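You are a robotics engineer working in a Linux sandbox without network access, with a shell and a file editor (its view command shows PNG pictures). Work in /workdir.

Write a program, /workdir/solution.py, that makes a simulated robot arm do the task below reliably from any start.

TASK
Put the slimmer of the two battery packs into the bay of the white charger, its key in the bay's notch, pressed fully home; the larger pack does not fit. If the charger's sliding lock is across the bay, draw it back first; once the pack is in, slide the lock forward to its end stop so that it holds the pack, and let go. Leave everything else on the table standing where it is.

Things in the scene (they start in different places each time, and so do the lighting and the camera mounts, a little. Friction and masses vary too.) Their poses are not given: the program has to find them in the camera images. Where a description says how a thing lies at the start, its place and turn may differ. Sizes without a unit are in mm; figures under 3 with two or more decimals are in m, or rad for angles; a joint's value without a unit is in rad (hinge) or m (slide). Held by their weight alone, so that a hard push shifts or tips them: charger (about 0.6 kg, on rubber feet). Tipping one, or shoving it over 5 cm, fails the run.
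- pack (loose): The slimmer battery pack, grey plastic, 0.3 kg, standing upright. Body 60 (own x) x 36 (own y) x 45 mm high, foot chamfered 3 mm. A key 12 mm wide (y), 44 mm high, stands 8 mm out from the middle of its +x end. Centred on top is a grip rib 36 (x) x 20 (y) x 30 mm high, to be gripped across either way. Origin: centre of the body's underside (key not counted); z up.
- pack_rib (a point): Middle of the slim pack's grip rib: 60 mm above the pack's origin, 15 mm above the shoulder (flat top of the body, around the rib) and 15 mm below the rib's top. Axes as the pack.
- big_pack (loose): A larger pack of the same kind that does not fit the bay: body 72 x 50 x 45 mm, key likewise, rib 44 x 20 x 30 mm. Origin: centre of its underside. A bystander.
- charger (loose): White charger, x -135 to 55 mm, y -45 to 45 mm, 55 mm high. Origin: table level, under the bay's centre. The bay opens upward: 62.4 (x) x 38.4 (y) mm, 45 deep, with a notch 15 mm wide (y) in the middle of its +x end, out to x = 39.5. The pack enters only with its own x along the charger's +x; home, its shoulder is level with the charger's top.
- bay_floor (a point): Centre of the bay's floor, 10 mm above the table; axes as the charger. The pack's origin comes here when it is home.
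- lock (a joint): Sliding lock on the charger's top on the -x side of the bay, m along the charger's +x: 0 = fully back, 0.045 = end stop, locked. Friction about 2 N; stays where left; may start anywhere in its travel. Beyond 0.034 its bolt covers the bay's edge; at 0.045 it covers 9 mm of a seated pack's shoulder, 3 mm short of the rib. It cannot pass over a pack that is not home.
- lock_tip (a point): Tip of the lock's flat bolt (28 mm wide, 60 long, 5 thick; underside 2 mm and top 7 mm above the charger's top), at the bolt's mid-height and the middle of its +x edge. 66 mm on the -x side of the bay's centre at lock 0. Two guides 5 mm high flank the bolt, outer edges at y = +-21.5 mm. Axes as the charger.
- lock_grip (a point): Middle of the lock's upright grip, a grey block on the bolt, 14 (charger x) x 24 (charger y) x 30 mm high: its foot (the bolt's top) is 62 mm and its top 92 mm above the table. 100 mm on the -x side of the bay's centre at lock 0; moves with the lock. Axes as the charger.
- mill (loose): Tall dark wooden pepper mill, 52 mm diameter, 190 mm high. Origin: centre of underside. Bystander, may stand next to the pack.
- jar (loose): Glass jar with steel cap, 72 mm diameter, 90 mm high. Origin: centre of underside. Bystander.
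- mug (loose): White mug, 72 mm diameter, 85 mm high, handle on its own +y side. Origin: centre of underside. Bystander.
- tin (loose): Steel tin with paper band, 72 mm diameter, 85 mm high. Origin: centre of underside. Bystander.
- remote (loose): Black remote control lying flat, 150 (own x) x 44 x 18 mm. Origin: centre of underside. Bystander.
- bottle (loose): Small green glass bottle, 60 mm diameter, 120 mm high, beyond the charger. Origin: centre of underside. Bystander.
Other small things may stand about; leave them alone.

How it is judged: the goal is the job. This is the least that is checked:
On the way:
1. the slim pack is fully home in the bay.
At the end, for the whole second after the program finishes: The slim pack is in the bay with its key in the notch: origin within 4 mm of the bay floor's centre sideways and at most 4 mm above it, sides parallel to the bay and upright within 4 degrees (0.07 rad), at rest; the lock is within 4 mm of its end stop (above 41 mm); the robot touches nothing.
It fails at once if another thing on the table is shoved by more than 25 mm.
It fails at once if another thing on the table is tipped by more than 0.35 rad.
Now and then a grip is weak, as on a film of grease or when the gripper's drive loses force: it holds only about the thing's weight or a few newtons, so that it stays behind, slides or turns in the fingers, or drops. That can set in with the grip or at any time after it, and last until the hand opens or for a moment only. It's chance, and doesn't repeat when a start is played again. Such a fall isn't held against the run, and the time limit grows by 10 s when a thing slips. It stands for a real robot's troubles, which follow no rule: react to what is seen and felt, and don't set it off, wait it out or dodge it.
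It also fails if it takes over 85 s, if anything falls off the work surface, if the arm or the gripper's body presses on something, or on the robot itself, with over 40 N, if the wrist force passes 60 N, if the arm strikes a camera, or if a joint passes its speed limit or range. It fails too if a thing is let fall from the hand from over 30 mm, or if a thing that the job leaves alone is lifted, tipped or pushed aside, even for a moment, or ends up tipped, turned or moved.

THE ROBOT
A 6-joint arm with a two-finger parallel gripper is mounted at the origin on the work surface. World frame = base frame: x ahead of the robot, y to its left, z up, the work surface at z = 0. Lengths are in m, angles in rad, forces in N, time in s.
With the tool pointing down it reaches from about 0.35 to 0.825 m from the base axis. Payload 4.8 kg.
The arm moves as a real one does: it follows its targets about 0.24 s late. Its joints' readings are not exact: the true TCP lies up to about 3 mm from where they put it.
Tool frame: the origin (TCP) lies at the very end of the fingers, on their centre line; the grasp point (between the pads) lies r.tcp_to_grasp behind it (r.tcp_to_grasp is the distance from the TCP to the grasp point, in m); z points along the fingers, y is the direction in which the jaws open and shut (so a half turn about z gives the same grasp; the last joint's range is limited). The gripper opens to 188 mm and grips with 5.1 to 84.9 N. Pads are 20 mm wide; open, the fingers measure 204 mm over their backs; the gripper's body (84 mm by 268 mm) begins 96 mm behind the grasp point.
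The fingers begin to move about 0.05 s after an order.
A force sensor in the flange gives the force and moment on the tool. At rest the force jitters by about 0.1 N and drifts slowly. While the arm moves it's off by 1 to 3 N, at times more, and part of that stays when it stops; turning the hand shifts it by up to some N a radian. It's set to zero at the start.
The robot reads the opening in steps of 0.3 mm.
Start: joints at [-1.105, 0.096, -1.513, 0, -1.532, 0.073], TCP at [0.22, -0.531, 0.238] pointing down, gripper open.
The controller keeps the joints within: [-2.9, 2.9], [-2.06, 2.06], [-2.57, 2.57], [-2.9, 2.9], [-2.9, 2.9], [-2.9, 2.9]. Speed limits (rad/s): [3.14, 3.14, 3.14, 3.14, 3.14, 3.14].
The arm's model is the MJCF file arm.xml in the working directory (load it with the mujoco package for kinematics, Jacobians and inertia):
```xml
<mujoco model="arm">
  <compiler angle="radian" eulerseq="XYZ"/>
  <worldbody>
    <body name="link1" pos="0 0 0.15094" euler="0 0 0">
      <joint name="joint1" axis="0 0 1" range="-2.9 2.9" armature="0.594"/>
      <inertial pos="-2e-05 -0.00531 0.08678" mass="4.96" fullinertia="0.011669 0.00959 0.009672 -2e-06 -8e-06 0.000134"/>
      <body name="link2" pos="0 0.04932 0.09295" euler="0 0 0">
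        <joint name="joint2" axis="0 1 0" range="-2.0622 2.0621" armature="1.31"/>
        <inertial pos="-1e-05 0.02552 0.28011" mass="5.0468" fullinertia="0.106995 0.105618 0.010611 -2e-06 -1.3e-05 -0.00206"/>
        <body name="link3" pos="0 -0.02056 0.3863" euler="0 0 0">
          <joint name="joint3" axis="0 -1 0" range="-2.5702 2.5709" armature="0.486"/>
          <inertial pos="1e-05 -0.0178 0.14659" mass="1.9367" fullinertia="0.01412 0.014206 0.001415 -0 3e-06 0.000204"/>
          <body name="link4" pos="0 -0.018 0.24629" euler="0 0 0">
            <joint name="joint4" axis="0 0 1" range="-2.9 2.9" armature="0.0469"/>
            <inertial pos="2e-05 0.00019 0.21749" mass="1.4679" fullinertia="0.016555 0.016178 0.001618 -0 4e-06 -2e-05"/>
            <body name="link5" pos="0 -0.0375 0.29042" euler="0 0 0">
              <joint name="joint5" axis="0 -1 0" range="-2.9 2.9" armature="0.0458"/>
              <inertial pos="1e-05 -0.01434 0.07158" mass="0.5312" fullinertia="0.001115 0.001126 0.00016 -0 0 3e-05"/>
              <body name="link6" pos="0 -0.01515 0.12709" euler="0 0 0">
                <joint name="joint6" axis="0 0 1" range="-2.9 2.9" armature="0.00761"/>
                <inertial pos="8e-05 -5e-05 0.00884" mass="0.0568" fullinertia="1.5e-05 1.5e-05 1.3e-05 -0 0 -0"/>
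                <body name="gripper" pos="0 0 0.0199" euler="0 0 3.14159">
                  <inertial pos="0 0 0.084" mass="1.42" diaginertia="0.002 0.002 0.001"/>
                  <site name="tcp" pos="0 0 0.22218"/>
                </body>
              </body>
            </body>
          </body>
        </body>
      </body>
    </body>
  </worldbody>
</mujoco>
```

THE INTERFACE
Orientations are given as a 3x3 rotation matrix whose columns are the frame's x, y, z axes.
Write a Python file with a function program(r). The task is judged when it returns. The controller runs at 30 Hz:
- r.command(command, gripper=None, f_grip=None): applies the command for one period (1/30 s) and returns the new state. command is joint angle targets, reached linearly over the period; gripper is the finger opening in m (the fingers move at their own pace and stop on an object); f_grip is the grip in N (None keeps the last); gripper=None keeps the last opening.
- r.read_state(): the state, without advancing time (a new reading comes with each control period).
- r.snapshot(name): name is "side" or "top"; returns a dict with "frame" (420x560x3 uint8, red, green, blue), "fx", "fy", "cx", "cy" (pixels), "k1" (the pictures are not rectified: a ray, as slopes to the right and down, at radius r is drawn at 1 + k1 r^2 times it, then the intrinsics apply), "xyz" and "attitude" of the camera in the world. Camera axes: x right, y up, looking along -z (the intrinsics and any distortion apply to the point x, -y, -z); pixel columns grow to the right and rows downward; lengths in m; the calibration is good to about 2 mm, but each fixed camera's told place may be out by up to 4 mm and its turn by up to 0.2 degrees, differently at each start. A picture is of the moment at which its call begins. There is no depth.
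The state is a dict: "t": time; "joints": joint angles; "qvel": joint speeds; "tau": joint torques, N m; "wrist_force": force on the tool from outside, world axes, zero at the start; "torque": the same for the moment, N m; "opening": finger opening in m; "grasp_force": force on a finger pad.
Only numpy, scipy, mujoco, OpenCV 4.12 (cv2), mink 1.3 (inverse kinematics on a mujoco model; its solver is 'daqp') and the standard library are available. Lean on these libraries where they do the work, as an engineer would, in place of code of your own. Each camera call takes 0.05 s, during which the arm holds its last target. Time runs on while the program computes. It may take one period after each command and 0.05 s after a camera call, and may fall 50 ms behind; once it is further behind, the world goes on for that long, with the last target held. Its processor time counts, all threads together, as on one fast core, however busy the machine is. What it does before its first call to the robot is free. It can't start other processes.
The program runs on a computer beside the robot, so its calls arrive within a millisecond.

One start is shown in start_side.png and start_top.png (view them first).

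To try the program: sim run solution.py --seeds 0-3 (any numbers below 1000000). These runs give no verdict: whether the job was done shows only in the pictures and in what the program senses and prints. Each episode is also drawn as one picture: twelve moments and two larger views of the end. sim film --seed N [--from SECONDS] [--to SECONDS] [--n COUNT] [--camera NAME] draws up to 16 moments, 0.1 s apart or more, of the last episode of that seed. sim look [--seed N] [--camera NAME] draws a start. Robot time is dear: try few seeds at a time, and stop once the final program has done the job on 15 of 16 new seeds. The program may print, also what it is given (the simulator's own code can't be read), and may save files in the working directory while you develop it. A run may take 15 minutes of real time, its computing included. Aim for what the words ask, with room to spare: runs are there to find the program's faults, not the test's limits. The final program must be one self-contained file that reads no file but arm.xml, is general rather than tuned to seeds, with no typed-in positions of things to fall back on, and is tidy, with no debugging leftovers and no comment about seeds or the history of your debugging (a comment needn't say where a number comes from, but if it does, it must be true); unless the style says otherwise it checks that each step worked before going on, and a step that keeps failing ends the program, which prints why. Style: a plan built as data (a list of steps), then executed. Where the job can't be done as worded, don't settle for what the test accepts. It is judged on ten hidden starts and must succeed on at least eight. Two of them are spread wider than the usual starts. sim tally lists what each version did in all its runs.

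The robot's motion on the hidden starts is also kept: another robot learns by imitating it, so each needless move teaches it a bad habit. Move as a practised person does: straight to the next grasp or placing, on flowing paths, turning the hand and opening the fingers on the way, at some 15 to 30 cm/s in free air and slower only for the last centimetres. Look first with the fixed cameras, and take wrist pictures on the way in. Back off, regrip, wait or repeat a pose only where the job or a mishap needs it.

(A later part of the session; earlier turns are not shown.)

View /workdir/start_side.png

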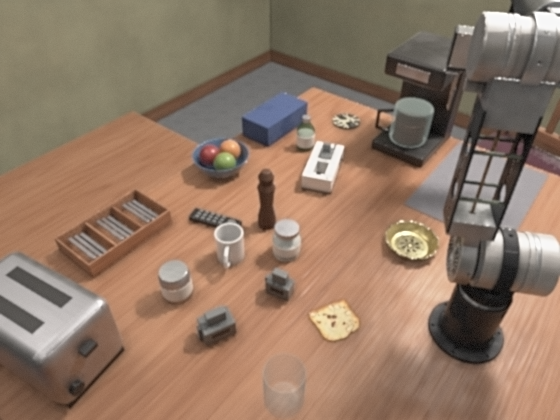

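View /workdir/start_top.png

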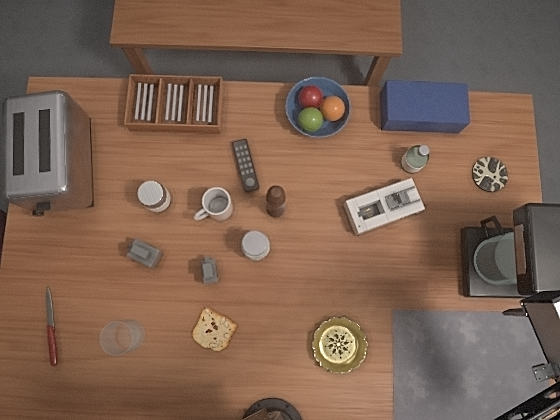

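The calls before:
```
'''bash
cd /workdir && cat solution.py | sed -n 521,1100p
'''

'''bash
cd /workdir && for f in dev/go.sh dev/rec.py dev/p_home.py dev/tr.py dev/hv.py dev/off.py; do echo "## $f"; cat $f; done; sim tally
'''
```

```text
        path = weights @ np.array([start, (start + leave) / 2, leave, *across, arrive, (arrive + goal) / 2, goal])
        lengths = np.linalg.norm(np.diff(path[::2, :3], axis=0), axis=1)
        options.append((lengths.sum(), path, lengths))
    best = np.inf, None
    for length, path, lengths in sorted(options, key=lambda option: option[0]):
        if length > best[0]:
            break
        under_way = np.cumsum(lengths) > (0.07 if leave_by is None else 0)
        crowding = obstacles.crowding(path[1::2], outline) @ (np.maximum(lengths, 0.005) * under_way)
        best = lowest([best, (length + 2 * crowding, path)])
    return best[1]


def timed(path, speed=0.30, acceleration=0.9):
    """The path resampled at the control rate, easing in and out and slowing for bends and wrist turns."""
    moves = np.diff(path[:, :6], axis=0) * [1, 1, 1, 0.15, 0.25, 0.25]
    lengths = np.linalg.norm(moves, axis=1) + 1e-9
    bends = np.linalg.norm(np.diff(moves / lengths[:, None], axis=0), axis=1) / lengths[1:]
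    limit = np.r_[0, np.minimum(speed, np.sqrt(acceleration / (bends + 1e-9))), 0]
    along = np.r_[0, np.cumsum(lengths)]
    speeds = np.sqrt(np.min(limit ** 2 + 2 * acceleration * abs(along - along[:, None]), axis=1))
    times = np.r_[0, np.cumsum(2 * lengths / (speeds[1:] + speeds[:-1]))]
    ticks = np.arange(-3 * PERIOD, times[-1] + 4 * PERIOD, PERIOD)
    return uniform_filter1d(np.column_stack([np.interp(ticks, times, c) for c in path.T]), 7, axis=0, mode="nearest")


# ---------------------------------------------------------------- the arm

def wrist_angle(pose):
    return np.arctan2(pose[1], pose[0]) - pose[3]


def laps(pose):
    """The pose with each number of whole turns that the wrist's range allows."""
    return [turned for k in range(-2, 3) if abs(wrist_angle(turned := pose + 2 * np.pi * k * YAW)) < 2.72]


class Arm:
    """Follows hand poses, leading the drives to take back part of their lag."""
    DOWN = np.diag([1.0, -1.0, -1.0])
    LEAD, FLANGE = 0.10, 0.222

    def __init__(self, robot):
        self.model = mink.Configuration(mujoco.MjModel.from_xml_path("arm.xml"))
        self.limits = self.model.model.jnt_range[:, 1] - 0.04
        self.task = mink.FrameTask("tcp", "site", position_cost=1.0, orientation_cost=0.3)
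        self.robot, self.state = robot, robot.read_state()
        self.joints, self.opening, self.grip = self.state["joints"], self.state["opening"], None
        self.wrenches = deque([np.zeros(6)] * 12, maxlen=12)
        self.target = self.measured()
        self.velocity = np.zeros_like(self.target)

    def pose_at(self, joints):
        self.model.update(joints)
        tcp = self.model.get_transform_frame_to_world("tcp", "site")
        return pose_from(tcp.translation(), tcp.rotation().as_matrix() @ self.DOWN, joints[0] - joints[5])

    def joints_for(self, pose, near, rounds=2):
        self.model.update(near)
        turn = mink.SO3.from_matrix(rotation(pose) @ self.DOWN)
        self.task.set_target(mink.SE3.from_rotation_and_translation(turn, pose[:3]))
        for _ in range(rounds):
            self.model.integrate_inplace(mink.solve_ik(self.model, [self.task], 1.0, "daqp", 1e-6), 1.0)
        return self.model.q

    def can_reach(self, pose):
        near = np.array([np.arctan2(pose[1], pose[0]), 0.3, -1.6, 0, -1.3, wrist_angle(pose)])
        joints = self.joints_for(pose, near, 10)
        return all(abs(joints) < self.limits - 0.03) and distance(self.pose_at(joints), pose, 6) < 0.002

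    def measured(self):
        return self.pose_at(self.robot.read_state()["joints"])

    def wrench(self, ticks, ago=0):
        return np.mean(list(self.wrenches)[::-1][ago:ago + ticks], 0)

    def force(self, ticks, ago=0):
        return self.wrench(ticks, ago)[:3]

    def step(self, pose):
        """Aim at the pose for one period."""
        elapsed = self.robot.read_state()["t"] - self.state["t"] + PERIOD
        joints = self.joints_for(pose, self.joints)
        command = np.clip(joints + self.LEAD * (joints - self.joints) / elapsed, -self.limits, self.limits)
        self.joints, self.velocity, self.target = joints, (pose - self.target) / elapsed, pose
        self.state = self.robot.command(command, self.opening, self.grip)
        self.wrenches.append(np.r_[self.state["wrist_force"], self.state["torque"]])

    def follow(self, path, watch=None, speed=0.30):
        """Run along the path, calling `watch` each period; a mishap that it raises brakes the arm."""
        poses, begun, tick = timed(path, speed), self.robot.read_state()["t"], 0
        while tick < len(poses) - 1:
            tick = min(tick + 3, round((self.robot.read_state()["t"] - begun) / PERIOD) + 1, len(poses) - 1)
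            self.step(poses[tick])
            if self.force(1)[2] - self.force(4, ago=6)[2] > 12 and self.velocity[2] < 0:
                self.step(self.measured())
                raise PackLost("the hand came down on something")
            try:
                if watch:
                    watch()
            except Mishap:
                for _ in range(4):
                    self.step(self.target + 0.55 * PERIOD * self.velocity)
                raise

    def line(self, goal, watch=None, speed=0.15):
        self.follow(np.linspace(self.target, goal, 21), watch, speed)

    def hold(self, until, longest):
        """Stay until the condition is met; tells whether it was."""
        for _ in range(round(longest / PERIOD)):
            if until():
                return True
            self.step(self.target)
        return until()

    def settle(self, tolerance, longest):
        self.hold(lambda: distance(self.measured(), self.target) < tolerance, longest)

    def touch_down(self, lowest_z, force, speed):
        """Go down until something bears this force, or to the lowest height. Returns the height reached."""
        resting = self.force(4)
        while self.target[2] > lowest_z and (self.force(2) - resting)[2] < force:
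            self.step(self.target - min(speed * PERIOD, self.target[2] - lowest_z + 1e-6) * Z)
        self.step(self.target + 0.5 * (self.measured() - self.target) * Z * (self.target[2] > lowest_z))
        self.settle(0.002, 0.15)
        return self.measured()[2]

    def open_to(self, opening):
        self.opening = opening
        if not self.hold(lambda: self.state["opening"] > opening - 0.008, 0.8):
            raise Mishap("the fingers do not open")


# ---------------------------------------------------------------- the job

class Job:
    """What is known about the scene, and the steps that change it.

    `charger` is in the frame of the arm's joint readings, `charger_seen` in that of the side camera.
    """
    TIP_CLEARANCE, HOVER, GRIP = 0.005, 0.020, 45.0
    LOCK_IN_THE_WAY, FINGER_GAP = 0.028, 0.007
    BEARING_FORCE, STOP_FORCE, SEATING_FORCE = 12.0, 5.0, 14.0
    SIDE_CAMERA_SHARE = 0.35

    def __init__(self, robot):
        self.robot, self.arm = robot, Arm(robot)
        self.held = self.leave_by = None

    # ----- looking

    def survey(self):
        self.first_top, side = View(self.robot, "top"), View(self.robot, "side")
        from_top, self.charger_seen = find_charger(self.first_top, side)
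        self.first_scene = side, CHARGER, self.charger_seen.copy()
        self.shift = (self.charger_seen - from_top) * (X + Y)
        self.first_place, self.key_evidence = find_pack(self.first_top, side, self.shift)
        self.charger, self.pack = (pose + self.SIDE_CAMERA_SHARE * self.shift for pose in (from_top, self.first_place))
        self.mill = find_mill(self.first_top, side)
        self.obstacles = Obstacles(self.first_top, self.mill, self.pack, self.charger)

    def side_offset(self):
        return (self.charger_seen - self.charger) * (X + Y)

    def occluders(self, view, hand, target):
        """The bodies that may hide the target from the side camera: fingers, gripper and a nearer mill."""
        gap, hand = self.arm.state["opening"] / 2, hand + self.side_offset()
        parts = [at_heights(rectangle(-0.014, 0.014, k * (gap - 0.001), k * (gap + 0.011)), -0.002, FINGER_LENGTH) for k in (-1, 1)]
        bodies = [to_world(points, hand) for points in (*parts, GRIPPER_BODY)]
        if distance(self.mill, view.eye, 2) < distance(target, view.eye, 2):
            bodies.append(at_heights(self.mill + rectangle(-1, 1, -1, 1) * 0.9 * MILL_RADIUS, 0, MILL_HEIGHT))
        return bodies

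    def sight_charger(self, view, hidden):
        """Follow any shift of the charger since it was last seen."""
        patch = Patch(view, CHARGER.placed(self.charger_seen), hidden=hidden)
        _, seen = patch.fit(CHARGER, self.charger_seen, CHARGER_STEPS[:3], 5)
        moved = seen - self.charger_seen
        self.charger, self.charger_seen = self.charger + moved * (X + Y + (abs(moved[3]) > 0.025) * YAW), seen
        return patch

    def sight_held_pack(self, with_charger):
        """Improve the side camera's offset and the pack's place along the pads from one picture."""
        hand, view = self.arm.measured(), View(self.robot, "side")
        pack = compose(hand, self.held) + self.side_offset()
        hidden = self.occluders(view, hand, pack)
        if with_charger:
            self.sight_charger(view, [BIG.placed(pack), *hidden])
        patch = Patch(view, SLIM.placed(pack), 8, hidden, redrawn(*self.first_scene, self.charger_seen))
        toward = make_pose((view.eye - pack[:3])[:2] / distance(view.eye, pack, 2))
        across = toward[0] * Y - toward[1] * X
        along_pads = (rotation(pack) @ self.along_pads[:3])[:2]
        drift = 0.004 * distance(pack, self.charger_seen)
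        pack = pack + across * min(np.arange(-9, 10, 2) * MM, key=lambda s: patch.compare(SLIM, pack + s * across))
        for axis, shifts, noise in ((toward, np.arange(-14, 15, 2) * MM, 1.2 * MM), (across, np.arange(-3, 4) * MM, 0.7 * MM)):
            mismatch = np.array([patch.compare(SLIM, pack + s * axis) for s in shifts])
            surprise = (pack - compose(hand, self.held) - self.side_offset()) @ axis + shifts
            pack = pack + axis * shifts[self.learn(np.r_[axis[:2], along_pads @ axis[:2]], surprise, mismatch, noise + drift)]
        turned = patch.fit(SLIM, compose(pack, np.pi * YAW), ON_TABLE[:2], 1)[0]
        self.key_evidence += turned - patch.compare(SLIM, pack)

    def learn(self, row, surprise, mismatch, noise):
        """Kalman update from a scan of the mismatch along one direction. Returns the likeliest entry."""
        gain = self.doubt @ row
        spread = row @ gain + noise ** 2
        cost = np.minimum(mismatch - mismatch.min(), 60) / 5 + surprise ** 2 / spread / 2
        weight = np.exp(cost.min() - cost)
        mean = np.average(surprise, weights=weight)
        left = min(np.average((surprise - mean) ** 2, weights=weight), spread)
        change = gain * mean / spread
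        self.doubt = self.doubt - np.outer(gain, gain) * (spread - left) / spread ** 2
        self.charger = self.charger - make_pose(change[:2])
        self.held = compose(self.held, change[2] * self.along_pads)
        return cost.argmin()

    # ----- moving

    def travel(self, goal, opening, watch=None):
        """Move the hand in one arc to the goal, setting the fingers once they are clear."""
        arm, start = self.arm, self.arm.target
        self.obstacles.place_charger(self.charger)
        path = plan_path(start, goal, self.obstacles, hand_outline(max(opening, 0.03), self.held), self.leave_by)
        clear_at = 0 if self.leave_by is None else start[2] + 0.033
        self.leave_by = 0 * X

        def on_the_way():
            if arm.measured()[2] > clear_at:
                arm.opening = opening
            if watch:
                watch()
        arm.follow(path, on_the_way)

    def shut_fingers_pose(self, x_of, z, reach):
        """A clear pose over the charger's centre line; x_of(half the shut fingers' length along it) gives x."""
        options = []
        for quarter, pitch in product(range(4), (0, -0.25, 0.25)):
            half = FINGER_THICKNESS if quarter % 2 else PAD_HALF_WIDTH + 0.03 * abs(pitch)
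            local = make_pose((x_of(half), 0), z + PAD_HALF_WIDTH * abs(pitch), quarter * np.pi / 2, pitch)
            for pose in laps(compose(self.charger, local)):
                crowding = self.obstacles.crowding(np.array([pose, pose + reach]), GRIPPER_BODY).max()
                options.append((abs(pose[3] - self.arm.target[3]) + 10 * abs(pitch) + 0.8 * crowding, pose))
        return lowest(options)[1]

    def withdraw(self):
        self.arm.line(self.arm.target + 0.06 * Z + 2 * self.leave_by, speed=0.2)

    # ----- the lock

    def lock_in_the_way(self):
        return self.charger[6] > self.LOCK_IN_THE_WAY

    def slide_lock(self, end):
        """Slide the lock with shut fingers on its bolt, bearing down so that the charger does not slide instead.

        Returns by how much it fell short of the expected stroke and whether a stop was felt.
        """
        arm, direction, lock = self.arm, 1 if end else -1, self.charger[6]
        forward, stroke = direction * make_pose(rotation(self.charger)[:2, 0]), abs(end - lock)
        start = self.shut_fingers_pose(lambda half: LOCK_GRIP_X + lock - direction * (LOCK_GRIP_HALF + self.FINGER_GAP + half),
                                       BOLT_TOP, stroke * forward)
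        self.travel(start + 0.002 * Z, 0.0)
        resting, speed, gone, bearing, stopped = arm.force(3), 0, 0, False, False
        deadline = arm.state["t"] + 6
        while not stopped and gone < stroke + self.FINGER_GAP + 0.008 and arm.state["t"] < deadline:
            force = arm.force(2) - resting
            bearing = bearing or force[2] > 0.4 * self.BEARING_FORCE
            sinking = (0.0009 if bearing else 0.0018) * (self.BEARING_FORCE - force[2])
            if bearing:
                speed = min(speed + 0.3 * PERIOD, np.clip(5 * (stroke - gone), 0.018, 0.07))
            arm.step(arm.target + PERIOD * (speed * forward - sinking * Z))
            gone = (arm.target - start) @ forward
            stopped = gone > 0.002 and -(arm.force(2) - resting) @ forward[:3] > self.STOP_FORCE
        short = stroke - (arm.measured() - start) @ forward
        self.leave_by = -0.008 * forward
        self.charger[6] = self.charger_seen[6] = end - direction * max(short, 0) * (short > 0.006)
        print("lock", short / MM, stopped)
        return short, stopped

    def draw_lock_back(self):
        short, stopped = self.slide_lock(0)
        if not stopped or short > 0.012:
            raise LockNotBack("the lock did not come to its rear stop")

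    def slide_lock_forward(self):
        short, stopped = self.slide_lock(LOCK_TRAVEL)
        if not stopped or short > 0.006:
            raise NotHome("the lock did not come to its end stop")

    def look_at_lock(self):
        self.withdraw()
        self.leave_by = 0 * X
        hand, view = self.arm.measured(), View(self.robot, "side")
        patch = self.sight_charger(view, self.occluders(view, hand, self.charger))
        self.charger[6] = self.charger_seen[6] = read_lock([(patch, self.charger_seen)])

    # ----- the pack

    def choose_grasp(self):
        """The hold on the rib that keeps clear at the pack and at the bay, with the least turning and leaning."""
        options, behind = [], self.robot.tcp_to_grasp
        for quarter, pitch in product(range(4), (0, -0.17, 0.17, -0.35, 0.35, -0.8, 0.8)):
            width = 0.036 if quarter % 2 else 0.020
            height = PACK_HEIGHT + self.TIP_CLEARANCE + behind * np.cos(pitch) + PAD_HALF_WIDTH * abs(np.sin(pitch))
            on_pack = compose(make_pose((0, 0), height, quarter * np.pi / 2, pitch), -behind * Z)
            grasp, home = compose(self.pack, on_pack), compose(self.charger + BAY_FLOOR * Z, on_pack)
            if rotation(grasp)[2, 2] < 0.65 or abs(grasp[5]) > 0.1:
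                continue
            grasp[2] = max(grasp[2], self.TIP_CLEARANCE + PAD_HALF_WIDTH * abs(np.sin(grasp[4])))
            cost = 1.5 * (quarter % 2) + 6 * abs(pitch) + 30 * (abs(pitch) > 0.5)
            cost += 1.5 * self.obstacles.crowding(np.array([grasp, home]), hand_outline(width + 0.026)).sum()
            options += [(cost + 0.3 * abs(a[3] - self.arm.target[3]) + 0.6 * abs(b[3] - a[3]), a, b, width)
                        for a, b in product(laps(grasp), laps(home))]
        for _, grasp, home, width in sorted(options, key=lambda option: option[0]):
            if self.arm.can_reach(grasp) and self.arm.can_reach(home):
                return grasp, width
        raise Mishap("the pack cannot be reached as it lies")

    def reach_for_pack(self):
        grasp, self.rib_width = self.choose_grasp()
        self.travel(grasp, self.rib_width + 0.026)
        self.arm.settle(0.004, 0.4)

    def grip_pack(self):
        arm = self.arm
        arm.opening, arm.grip = 0.0, self.GRIP if rotation(self.pack)[2, 2] > 0.9 else 1.7 * self.GRIP
        arm.hold(lambda: arm.state["grasp_force"] > 0.7 * arm.grip or arm.state["opening"] < 0.005, 0.5)
        if abs(arm.state["opening"] - self.rib_width) > 0.004:
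            raise PackLost(f"the fingers shut to {arm.state['opening'] / MM:.0f} mm, which is not the rib")
        self.held = compose(inverse(arm.measured()), self.pack)
        self.held[1] = 0  # the jaws centre the pack
        self.along_pads = X if self.rib_width < 0.03 else Y
        self.doubt = np.diag([4 * MM, 4 * MM, 3.5 * MM]) ** 2
        self.rim_touches, self.nudge = 0, 0 * X

    def has_pack(self):
        return self.arm.state["opening"] > self.rib_width - 0.006

    def over_bay(self, height):
        """The hand pose that has the held pack's foot over the bay, at this height above the table."""
        poses = laps(compose(self.charger + self.nudge + height * Z, inverse(self.held)))
        if not poses:
            raise BadHold("the wrist cannot turn the pack's key to the notch")
        return min(poses, key=lambda pose: abs(pose[3] - self.arm.target[3]))

    def carry_pack(self):
        """Carry the pack to above the bay, minding the grip and taking pictures of it on the way."""
        arm, goal = self.arm, self.over_bay(CHARGER_TOP + self.HOVER)
        whole = distance(arm.target, goal)
        pictures = [left for left in (whole - 0.05, 0.14) if left > 0.10 and whole > 0.2] + [0.030]

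        def watch():
            hand = arm.measured()
            if not self.has_pack():
                self.held = None
                if distance(hand, self.pack, 2) < 0.02:
                    raise PackStayed("the pack slipped out as it was lifted")
                self.pack[:2] = hand[:2]
                raise PackLost("the pack was dropped")
            if arm.state["grasp_force"] < 0.5 * arm.grip and distance(hand, goal) > 0.05:
                raise WeakGrip(f"the grip fell to {arm.state['grasp_force']:.0f} N")
            if pictures and distance(hand, goal) < pictures[0]:
                pictures.pop(0)
                self.sight_held_pack(with_charger=not pictures)
                print("  seen", (self.over_bay(0) - goal)[:2] / MM, np.sqrt(np.diag(self.doubt)) / MM, self.key_evidence)
        self.travel(goal, 0.0, watch)
        if self.key_evidence < -10:
            self.held, self.key_evidence = compose(self.held, np.pi * YAW), 20 - self.key_evidence
            raise KeyReversed("the key is at the other end")

    def insert_pack(self):
        """Line up while sinking, ease past the rim yielding to side forces, and press until the floor bears."""
        arm, home, depth = self.arm, self.over_bay(BAY_FLOOR), CHARGER_TOP - BAY_FLOOR
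        resting, speed, pressed, entering = arm.force(3), 0, 0, False
        deadline = arm.state["t"] + 8
        while pressed < 4 and arm.state["t"] < deadline and (above := arm.target[2] - home[2]) > -0.015:
            if not self.has_pack():
                self.held = None
                raise NotHome("the pack slipped out over the bay")
            force, off = arm.force(2) - resting, distance(arm.measured(), home, 2)
            entering = entering or above < depth + 0.001 or force[2] > 4
            if entering:
                sideways = make_pose(0.0007 * (force[:2] - np.clip(force[:2], -2, 2)))
                wanted = 0.020 if above > depth - 0.006 else np.clip(6 * above, 0.016, 0.06)
            else:
                sideways = 7 * (home - arm.target) * (1 - Z)
                wanted = np.clip(5 * (above - depth), 0.018, 0.05) * (0.3 if off > 0.001 + 0.3 * (above - depth) else 1)
            speed = min(speed + 0.3 * PERIOD, wanted, 0.002 * (self.SEATING_FORCE - force[2]) if force[2] > 4 else 1)
            arm.step(arm.target + PERIOD * (sideways - speed * Z))
            pressed = pressed + 1 if force[2] > 0.7 * self.SEATING_FORCE else 0
        hand = arm.measured()
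        above = hand[2] - home[2]
        print("inserted", (hand - home)[:3] / MM, force)
        if above > depth - 0.018:
            raise OnTheRim(f"the pack stopped {above / MM:.0f} mm above the floor")
        self.charger[:2] = compose(hand, self.held)[:2]
        if above > 0.002 or pressed < 4:
            raise NotHome(f"the pack stopped {above / MM:.0f} mm above the floor")

    def let_go(self):
        self.arm.step(self.arm.target + 0.5 * (self.arm.measured() - self.arm.target) * Z)
        self.arm.open_to(self.rib_width + 0.014)
        self.held = None

    # ----- after a mishap

    def shift_off_the_rim(self):
        """Lift the pack off, and aim away from where the moment at the wrist says that it touched."""
        arm, hand, pressing = self.arm, self.arm.measured(), self.arm.wrench(3)
        foot = compose(hand, self.held)
        if foot[2] > CHARGER_TOP + 0.003:  # it hangs lower in the fingers than was thought
            foot[2] = CHARGER_TOP
            self.held = compose(inverse(hand), foot)
        arm.line(hand + (CHARGER_TOP + 0.004 - foot[2]) * Z)
        arm.hold(lambda: False, 0.2)
        self.rim_touches += 1
        if self.rim_touches > 3:
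            raise BadHold("the pack keeps meeting the rim")
        force, moment = np.split(pressing - arm.wrench(3), 2)
        flange = to_world(arm.FLANGE * Z[:3], hand)
        lever = (CHARGER_TOP - flange[2]) * force[:2] + [-moment[1], moment[0]]
        turn = rotation(self.charger)[:2, :2]
        overhang = turn @ ((flange[:2] + lever / max(force[2], 5) - foot[:2]) @ turn / [0.030, 0.018])
        to_pack = np.column_stack([np.eye(2), (rotation(foot) @ self.along_pads[:3])[:2]])
        away = -(to_pack @ self.doubt @ to_pack.T + self.rim_touches * MM ** 2 * np.eye(2)) @ overhang
        self.nudge = self.nudge + make_pose(0.005 * away / np.linalg.norm(away))
        print("overhang", overhang @ turn, "nudge", self.nudge[:2] @ turn / MM)

    def press_pack_home(self):
        """Press on the rib with shut fingers and feel how high it stands."""
        self.travel(self.shut_fingers_pose(lambda half: 0, CHARGER_TOP + RIB_TOP + 0.005, 0 * X), 0.0)
        rib_top = self.arm.target[2] - CHARGER_TOP - 0.005 + BAY_FLOOR
        above = self.arm.touch_down(rib_top - 0.012, 0.8 * self.SEATING_FORCE, 0.025) - rib_top
        if abs(above) > 0.005:
            self.pack = self.charger * (X + Y)
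            raise PackLost(f"the pack's rib is {above / MM:.0f} mm from where it is when home")

    def set_pack_down(self):
        """Stand the pack back where it was or, once under way, on the nearest free spot."""
        arm = self.arm
        if distance(arm.target, self.pack, 2) > 0.025:
            place = make_pose(self.obstacles.free_place(arm.target), yaw=compose(arm.target, self.held)[3])
            self.pack, self.leave_by = place, None if distance(arm.target, self.charger, 2) > 0.08 else 0 * X
            goal = min(laps(compose(place, inverse(self.held))), key=lambda pose: abs(pose[3] - arm.target[3]))

            def watch():
                if not self.has_pack():
                    self.held, self.pack[:2] = None, arm.measured()[:2]
                    raise PackLost("the pack was dropped")
            self.travel(goal + 0.02 * Z, 0.0, watch)
        goal = compose(self.pack, inverse(self.held))
        if not self.has_pack():
            self.held = None
            raise PackStayed("the pack slipped out")
        arm.line(arm.target + (goal - arm.target) * (X + Y) + min(goal[2] + 0.02 - arm.target[2], 0) * Z)
        arm.touch_down(goal[2], 8, 0.04)

    def glance_at_pack(self):
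        """Correct the place of a pack that stayed behind, from the side camera."""
        self.arm.opening = self.rib_width + 0.026
        hand, view = self.arm.measured(), View(self.robot, "side")
        guess = self.pack + (1 - self.SIDE_CAMERA_SHARE) * self.shift
        _, seen = Patch(view, BIG.placed(guess), 4, self.occluders(view, hand, guess)).fit(SLIM, guess, ON_TABLE, 10)
        if distance(seen, guess) > 0.012 or abs(seen[3] - guess[3]) > 0.3:
            raise PackLost("the pack has moved")
        self.pack = self.pack + 0.7 * (seen - guess)
        self.leave_by = None

    def find_pack_again(self):
        """Swing the arm out of both cameras' way and look."""
        arm = self.arm
        arm.open_to(min(arm.state["opening"] + 0.012, 0.1))
        bearing = max(np.arctan2(self.pack[1], self.pack[0]) - 0.75, -1.1)
        aside = make_pose(0.45 * np.array([np.cos(bearing), np.sin(bearing)]), 0.2)
        aside[3] = wrist_angle(aside) - np.clip(wrist_angle(arm.target), -2.6, 2.6)
        self.held = None
        self.travel(aside, 0.046)
        top, side = View(self.robot, "top"), View(self.robot, "side")
        self.pack = find_fallen_pack(top, side, self.shift, self.first_top, self.first_place, self.charger, self.pack)
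        self.pack, self.key_evidence, self.leave_by = self.pack + self.SIDE_CAMERA_SHARE * self.shift, 20, None
        print("found", self.pack)


# ---------------------------------------------------------------- the plan

Step = namedtuple("Step", "name action when", defaults=[None])
Remedy = namedtuple("Remedy", "steps resume_at tries")

SURVEY = Step("survey the table", Job.survey)
UNLOCK = Step("draw the lock back", Job.draw_lock_back, when=Job.lock_in_the_way)
REACH = Step("reach for the pack", Job.reach_for_pack)
GRIP = Step("grip the pack", Job.grip_pack)
CARRY = Step("carry the pack to the bay", Job.carry_pack)
INSERT = Step("insert the pack", Job.insert_pack)
LET_GO = Step("let go", Job.let_go, when=lambda job: job.held is not None)
LOCK_UP = Step("slide the lock forward", Job.slide_lock_forward)
WITHDRAW = Step("withdraw", Job.withdraw)
SET_DOWN = Step("set the pack down", Job.set_pack_down)
FIND = Step("find the pack again", Job.find_pack_again)

PLAN = [SURVEY, UNLOCK, REACH, GRIP, CARRY, INSERT, LET_GO, LOCK_UP, WITHDRAW]
REMEDIES = {
    WeakGrip: Remedy([SET_DOWN, LET_GO], GRIP, 4),
    PackStayed: Remedy([Step("look at the pack", Job.glance_at_pack)], REACH, 3),
    PackLost: Remedy([FIND], UNLOCK, 3),
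    KeyReversed: Remedy([], CARRY, 2),
    OnTheRim: Remedy([Step("shift off the rim", Job.shift_off_the_rim)], INSERT, 10),
    BadHold: Remedy([SET_DOWN, LET_GO, FIND], UNLOCK, 2),
    NotHome: Remedy([LET_GO, Step("press the pack home", Job.press_pack_home)], LOCK_UP, 3),
    LockNotBack: Remedy([Step("look at the lock", Job.look_at_lock)], UNLOCK, 2),
}


def program(r):
    job, to_do, mishaps = Job(r), list(PLAN), Counter()
    while to_do:
        step = to_do.pop(0)
        if step.when and not step.when(job):
            continue
        print(f"{r.read_state()['t']:5.1f} s: {step.name}")
        try:
            step.action(job)
        except Mishap as mishap:
            remedy = REMEDIES.get(type(mishap))
            mishaps[type(mishap)] += 1
            if remedy is None or mishaps[type(mishap)] > remedy.tries:
                print(f"Giving up at '{step.name}': {mishap}.")
                return
            print(f"         mishap: {mishap}")
            to_do = remedy.steps + PLAN[PLAN.index(remedy.resume_at):]
    print("Done: the pack is home and the lock is at its end stop.")
```

```text
## dev/go.sh
#!/bin/bash
# usage: go.sh seeds [patch file]
cd /workdir; cat solution.py dev/rec.py $2 > dev/run.py; sim run dev/run.py --seeds $1 > log.txt
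python - <<'P'
import re,os
t=open('log.txt').read()
for s,f in re.findall(r'seed (\d+):.*?(/workdir/data/run_\d+.pkl)',t,re.S): os.rename(f,f'data/r{s}.pkl')
print(re.sub(r'.*/workdir/data/run_.*\n','',t))
P
## dev/rec.py

import pickle as _pk, time as _tm
class _Rec:
    def __init__(s,r): s.r=r; s.log=[]; s.shots=[]; s.tcp_to_grasp=r.tcp_to_grasp; s.prints=[]
    def read_state(s): return s.r.read_state()
    def command(s,q,gripper=None,f_grip=None):
        st=s.r.command(q,gripper,f_grip); s.log.append((np.array(q),gripper,st,s.job.arm.target.copy())); return st
    def snapshot(s,n):
        st=s.r.read_state(); d=s.r.snapshot(n); j=getattr(s,'job',None)
        s.shots.append((n,st,d,{k:np.copy(v) for k,v in vars(j).items() if isinstance(v,(np.ndarray,float))})); return d
_program=program; _init=Job.__init__
def _i(self,robot): _init(self,robot); robot.job=self
Job.__init__=_i
def program(r):
    np.set_printoptions(precision=2,suppress=True)
    rec=_Rec(r)
    try: _program(rec)
    finally:
        print('end',round(r.read_state()['t'],1))
        end=[r.snapshot('side'),r.snapshot('top')]
        f='/workdir/data/run_%d.pkl'%_tm.time_ns(); _pk.dump((rec.log,rec.shots,end),open(f,'wb')); print(f)
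## dev/p_home.py
def _r(self):
    self.robot.snapshot('side'); Job.let_go(self)
PLAN[PLAN.index(LET_GO)]=LET_GO._replace(action=_r)
## dev/tr.py
from off import *
import solution
def load(s): return pickle.load(open(f'data/r{s}.pkl','rb'))
def trace(s,t0,t1,k=2):
    log,shots,end=load(s); a=Arm(Fake(0)); ch=shots[-1][3].get('charger',np.zeros(7)); R=rotation(ch)
    for q,g,st,tg in log[::k]:
        if t0<=st['t']<=t1:
            a.robot.set(st); m=a.measured()
            print(f"{st['t']:.2f}",(tg[:3]-ch[:3])@R*1e3,(m-tg)[:3]@R*1e3,st['wrist_force']@R,st['torque']@R*10,f"{st['opening']*1e3:.1f} {st['grasp_force']:.0f}")
if __name__=='__main__': trace(int(sys.argv[1]),float(sys.argv[2]),float(sys.argv[3]),int(sys.argv[4]) if len(sys.argv)>4 else 2)
## dev/hv.py
from tr import *
rows=[]
for s in sys.argv[1:]:
    log,shots,end=load(s); row=[]
    ch=shots[-1][3]['charger_seen']
    for n,d in [(x[0],x[2]) for x in shots[2:]][-3:]+[('side',end[0]),('top',end[1])]:
        v=View(Fake(shot=d),n); c=v.project(to_world(np.array([-.03,0,.07]),ch)).astype(int)
        row.append(cv2.resize(d['frame'][c[1]-45:c[1]+45,c[0]-45:c[0]+45,::-1],None,fx=4,fy=4,interpolation=cv2.INTER_CUBIC))
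    cv2.putText(row[0],s,(5,25),0,.8,(0,255,0),2)
    rows.append(np.hstack(row+[row[0]*0]*(5-len(row))))
cv2.imwrite('pics/z.png',np.vstack(rows))
## dev/off.py
import sys,pickle,time; sys.path.insert(0,'/workdir')
from solution import *
np.set_printoptions(precision=1,suppress=True,linewidth=200)
class Fake:
    tcp_to_grasp=.0115
    def __init__(s,seed=None,shot=None):
        s.d=pickle.load(open(f'data/s{seed}.pkl','rb')) if shot is None else None; s.shot=shot
        s.q=np.array([-1.105,.101,-1.513,.005,-1.528,.075]); s.t=0; s.o=.188; s.log=[]
    def snapshot(s,n): return s.shot or s.d[n][0]
    def read_state(s): return dict(t=s.t,joints=s.q,opening=s.o,wrist_force=np.zeros(3),grasp_force=40)
    def set(s,st): s.q=st['joints']; return s
    def command(s,q,g,f): s.t+=1/30; s.q=s.q+.25*(q-s.q); s.log.append(s.q); return s.read_state()
version 1, dev/snap.py: 4 runs, on seeds 0-3; peak wrist force 0 N, highest fall 0 mm, largest shift of a thing to be left alone 0 mm
version 2, dev/snap.py: 12 runs, on seeds 4-15; peak wrist force 0 N, highest fall 0 mm, largest shift of a thing to be left alone 0 mm
version 3, dev/snap.py: 32 runs, on seeds 16-47; peak wrist force 0 N, highest fall 0 mm, largest shift of a thing to be left alone 0 mm
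version 4, dev/probe.py: 1 runs, on seeds 6; peak wrist force 3 N, highest fall 0 mm, largest shift of a thing to be left alone 0 mm
version 5, dev/run.py: 3 runs, on seeds 0-2; peak wrist force 17 N, highest fall 0 mm, largest shift of a thing to be left alone 0 mm
version 6, dev/run.py: 4 runs, on seeds 2-5; peak wrist force 27 N, highest fall 0 mm, largest shift of a thing to be left alone 0 mm
version 7, dev/run.py: 8 runs, on seeds 6-13; peak wrist force 21 N, highest fall 0 mm, largest shift of a thing to be left alone 0 mm
The program as it stands hasn't run.
```

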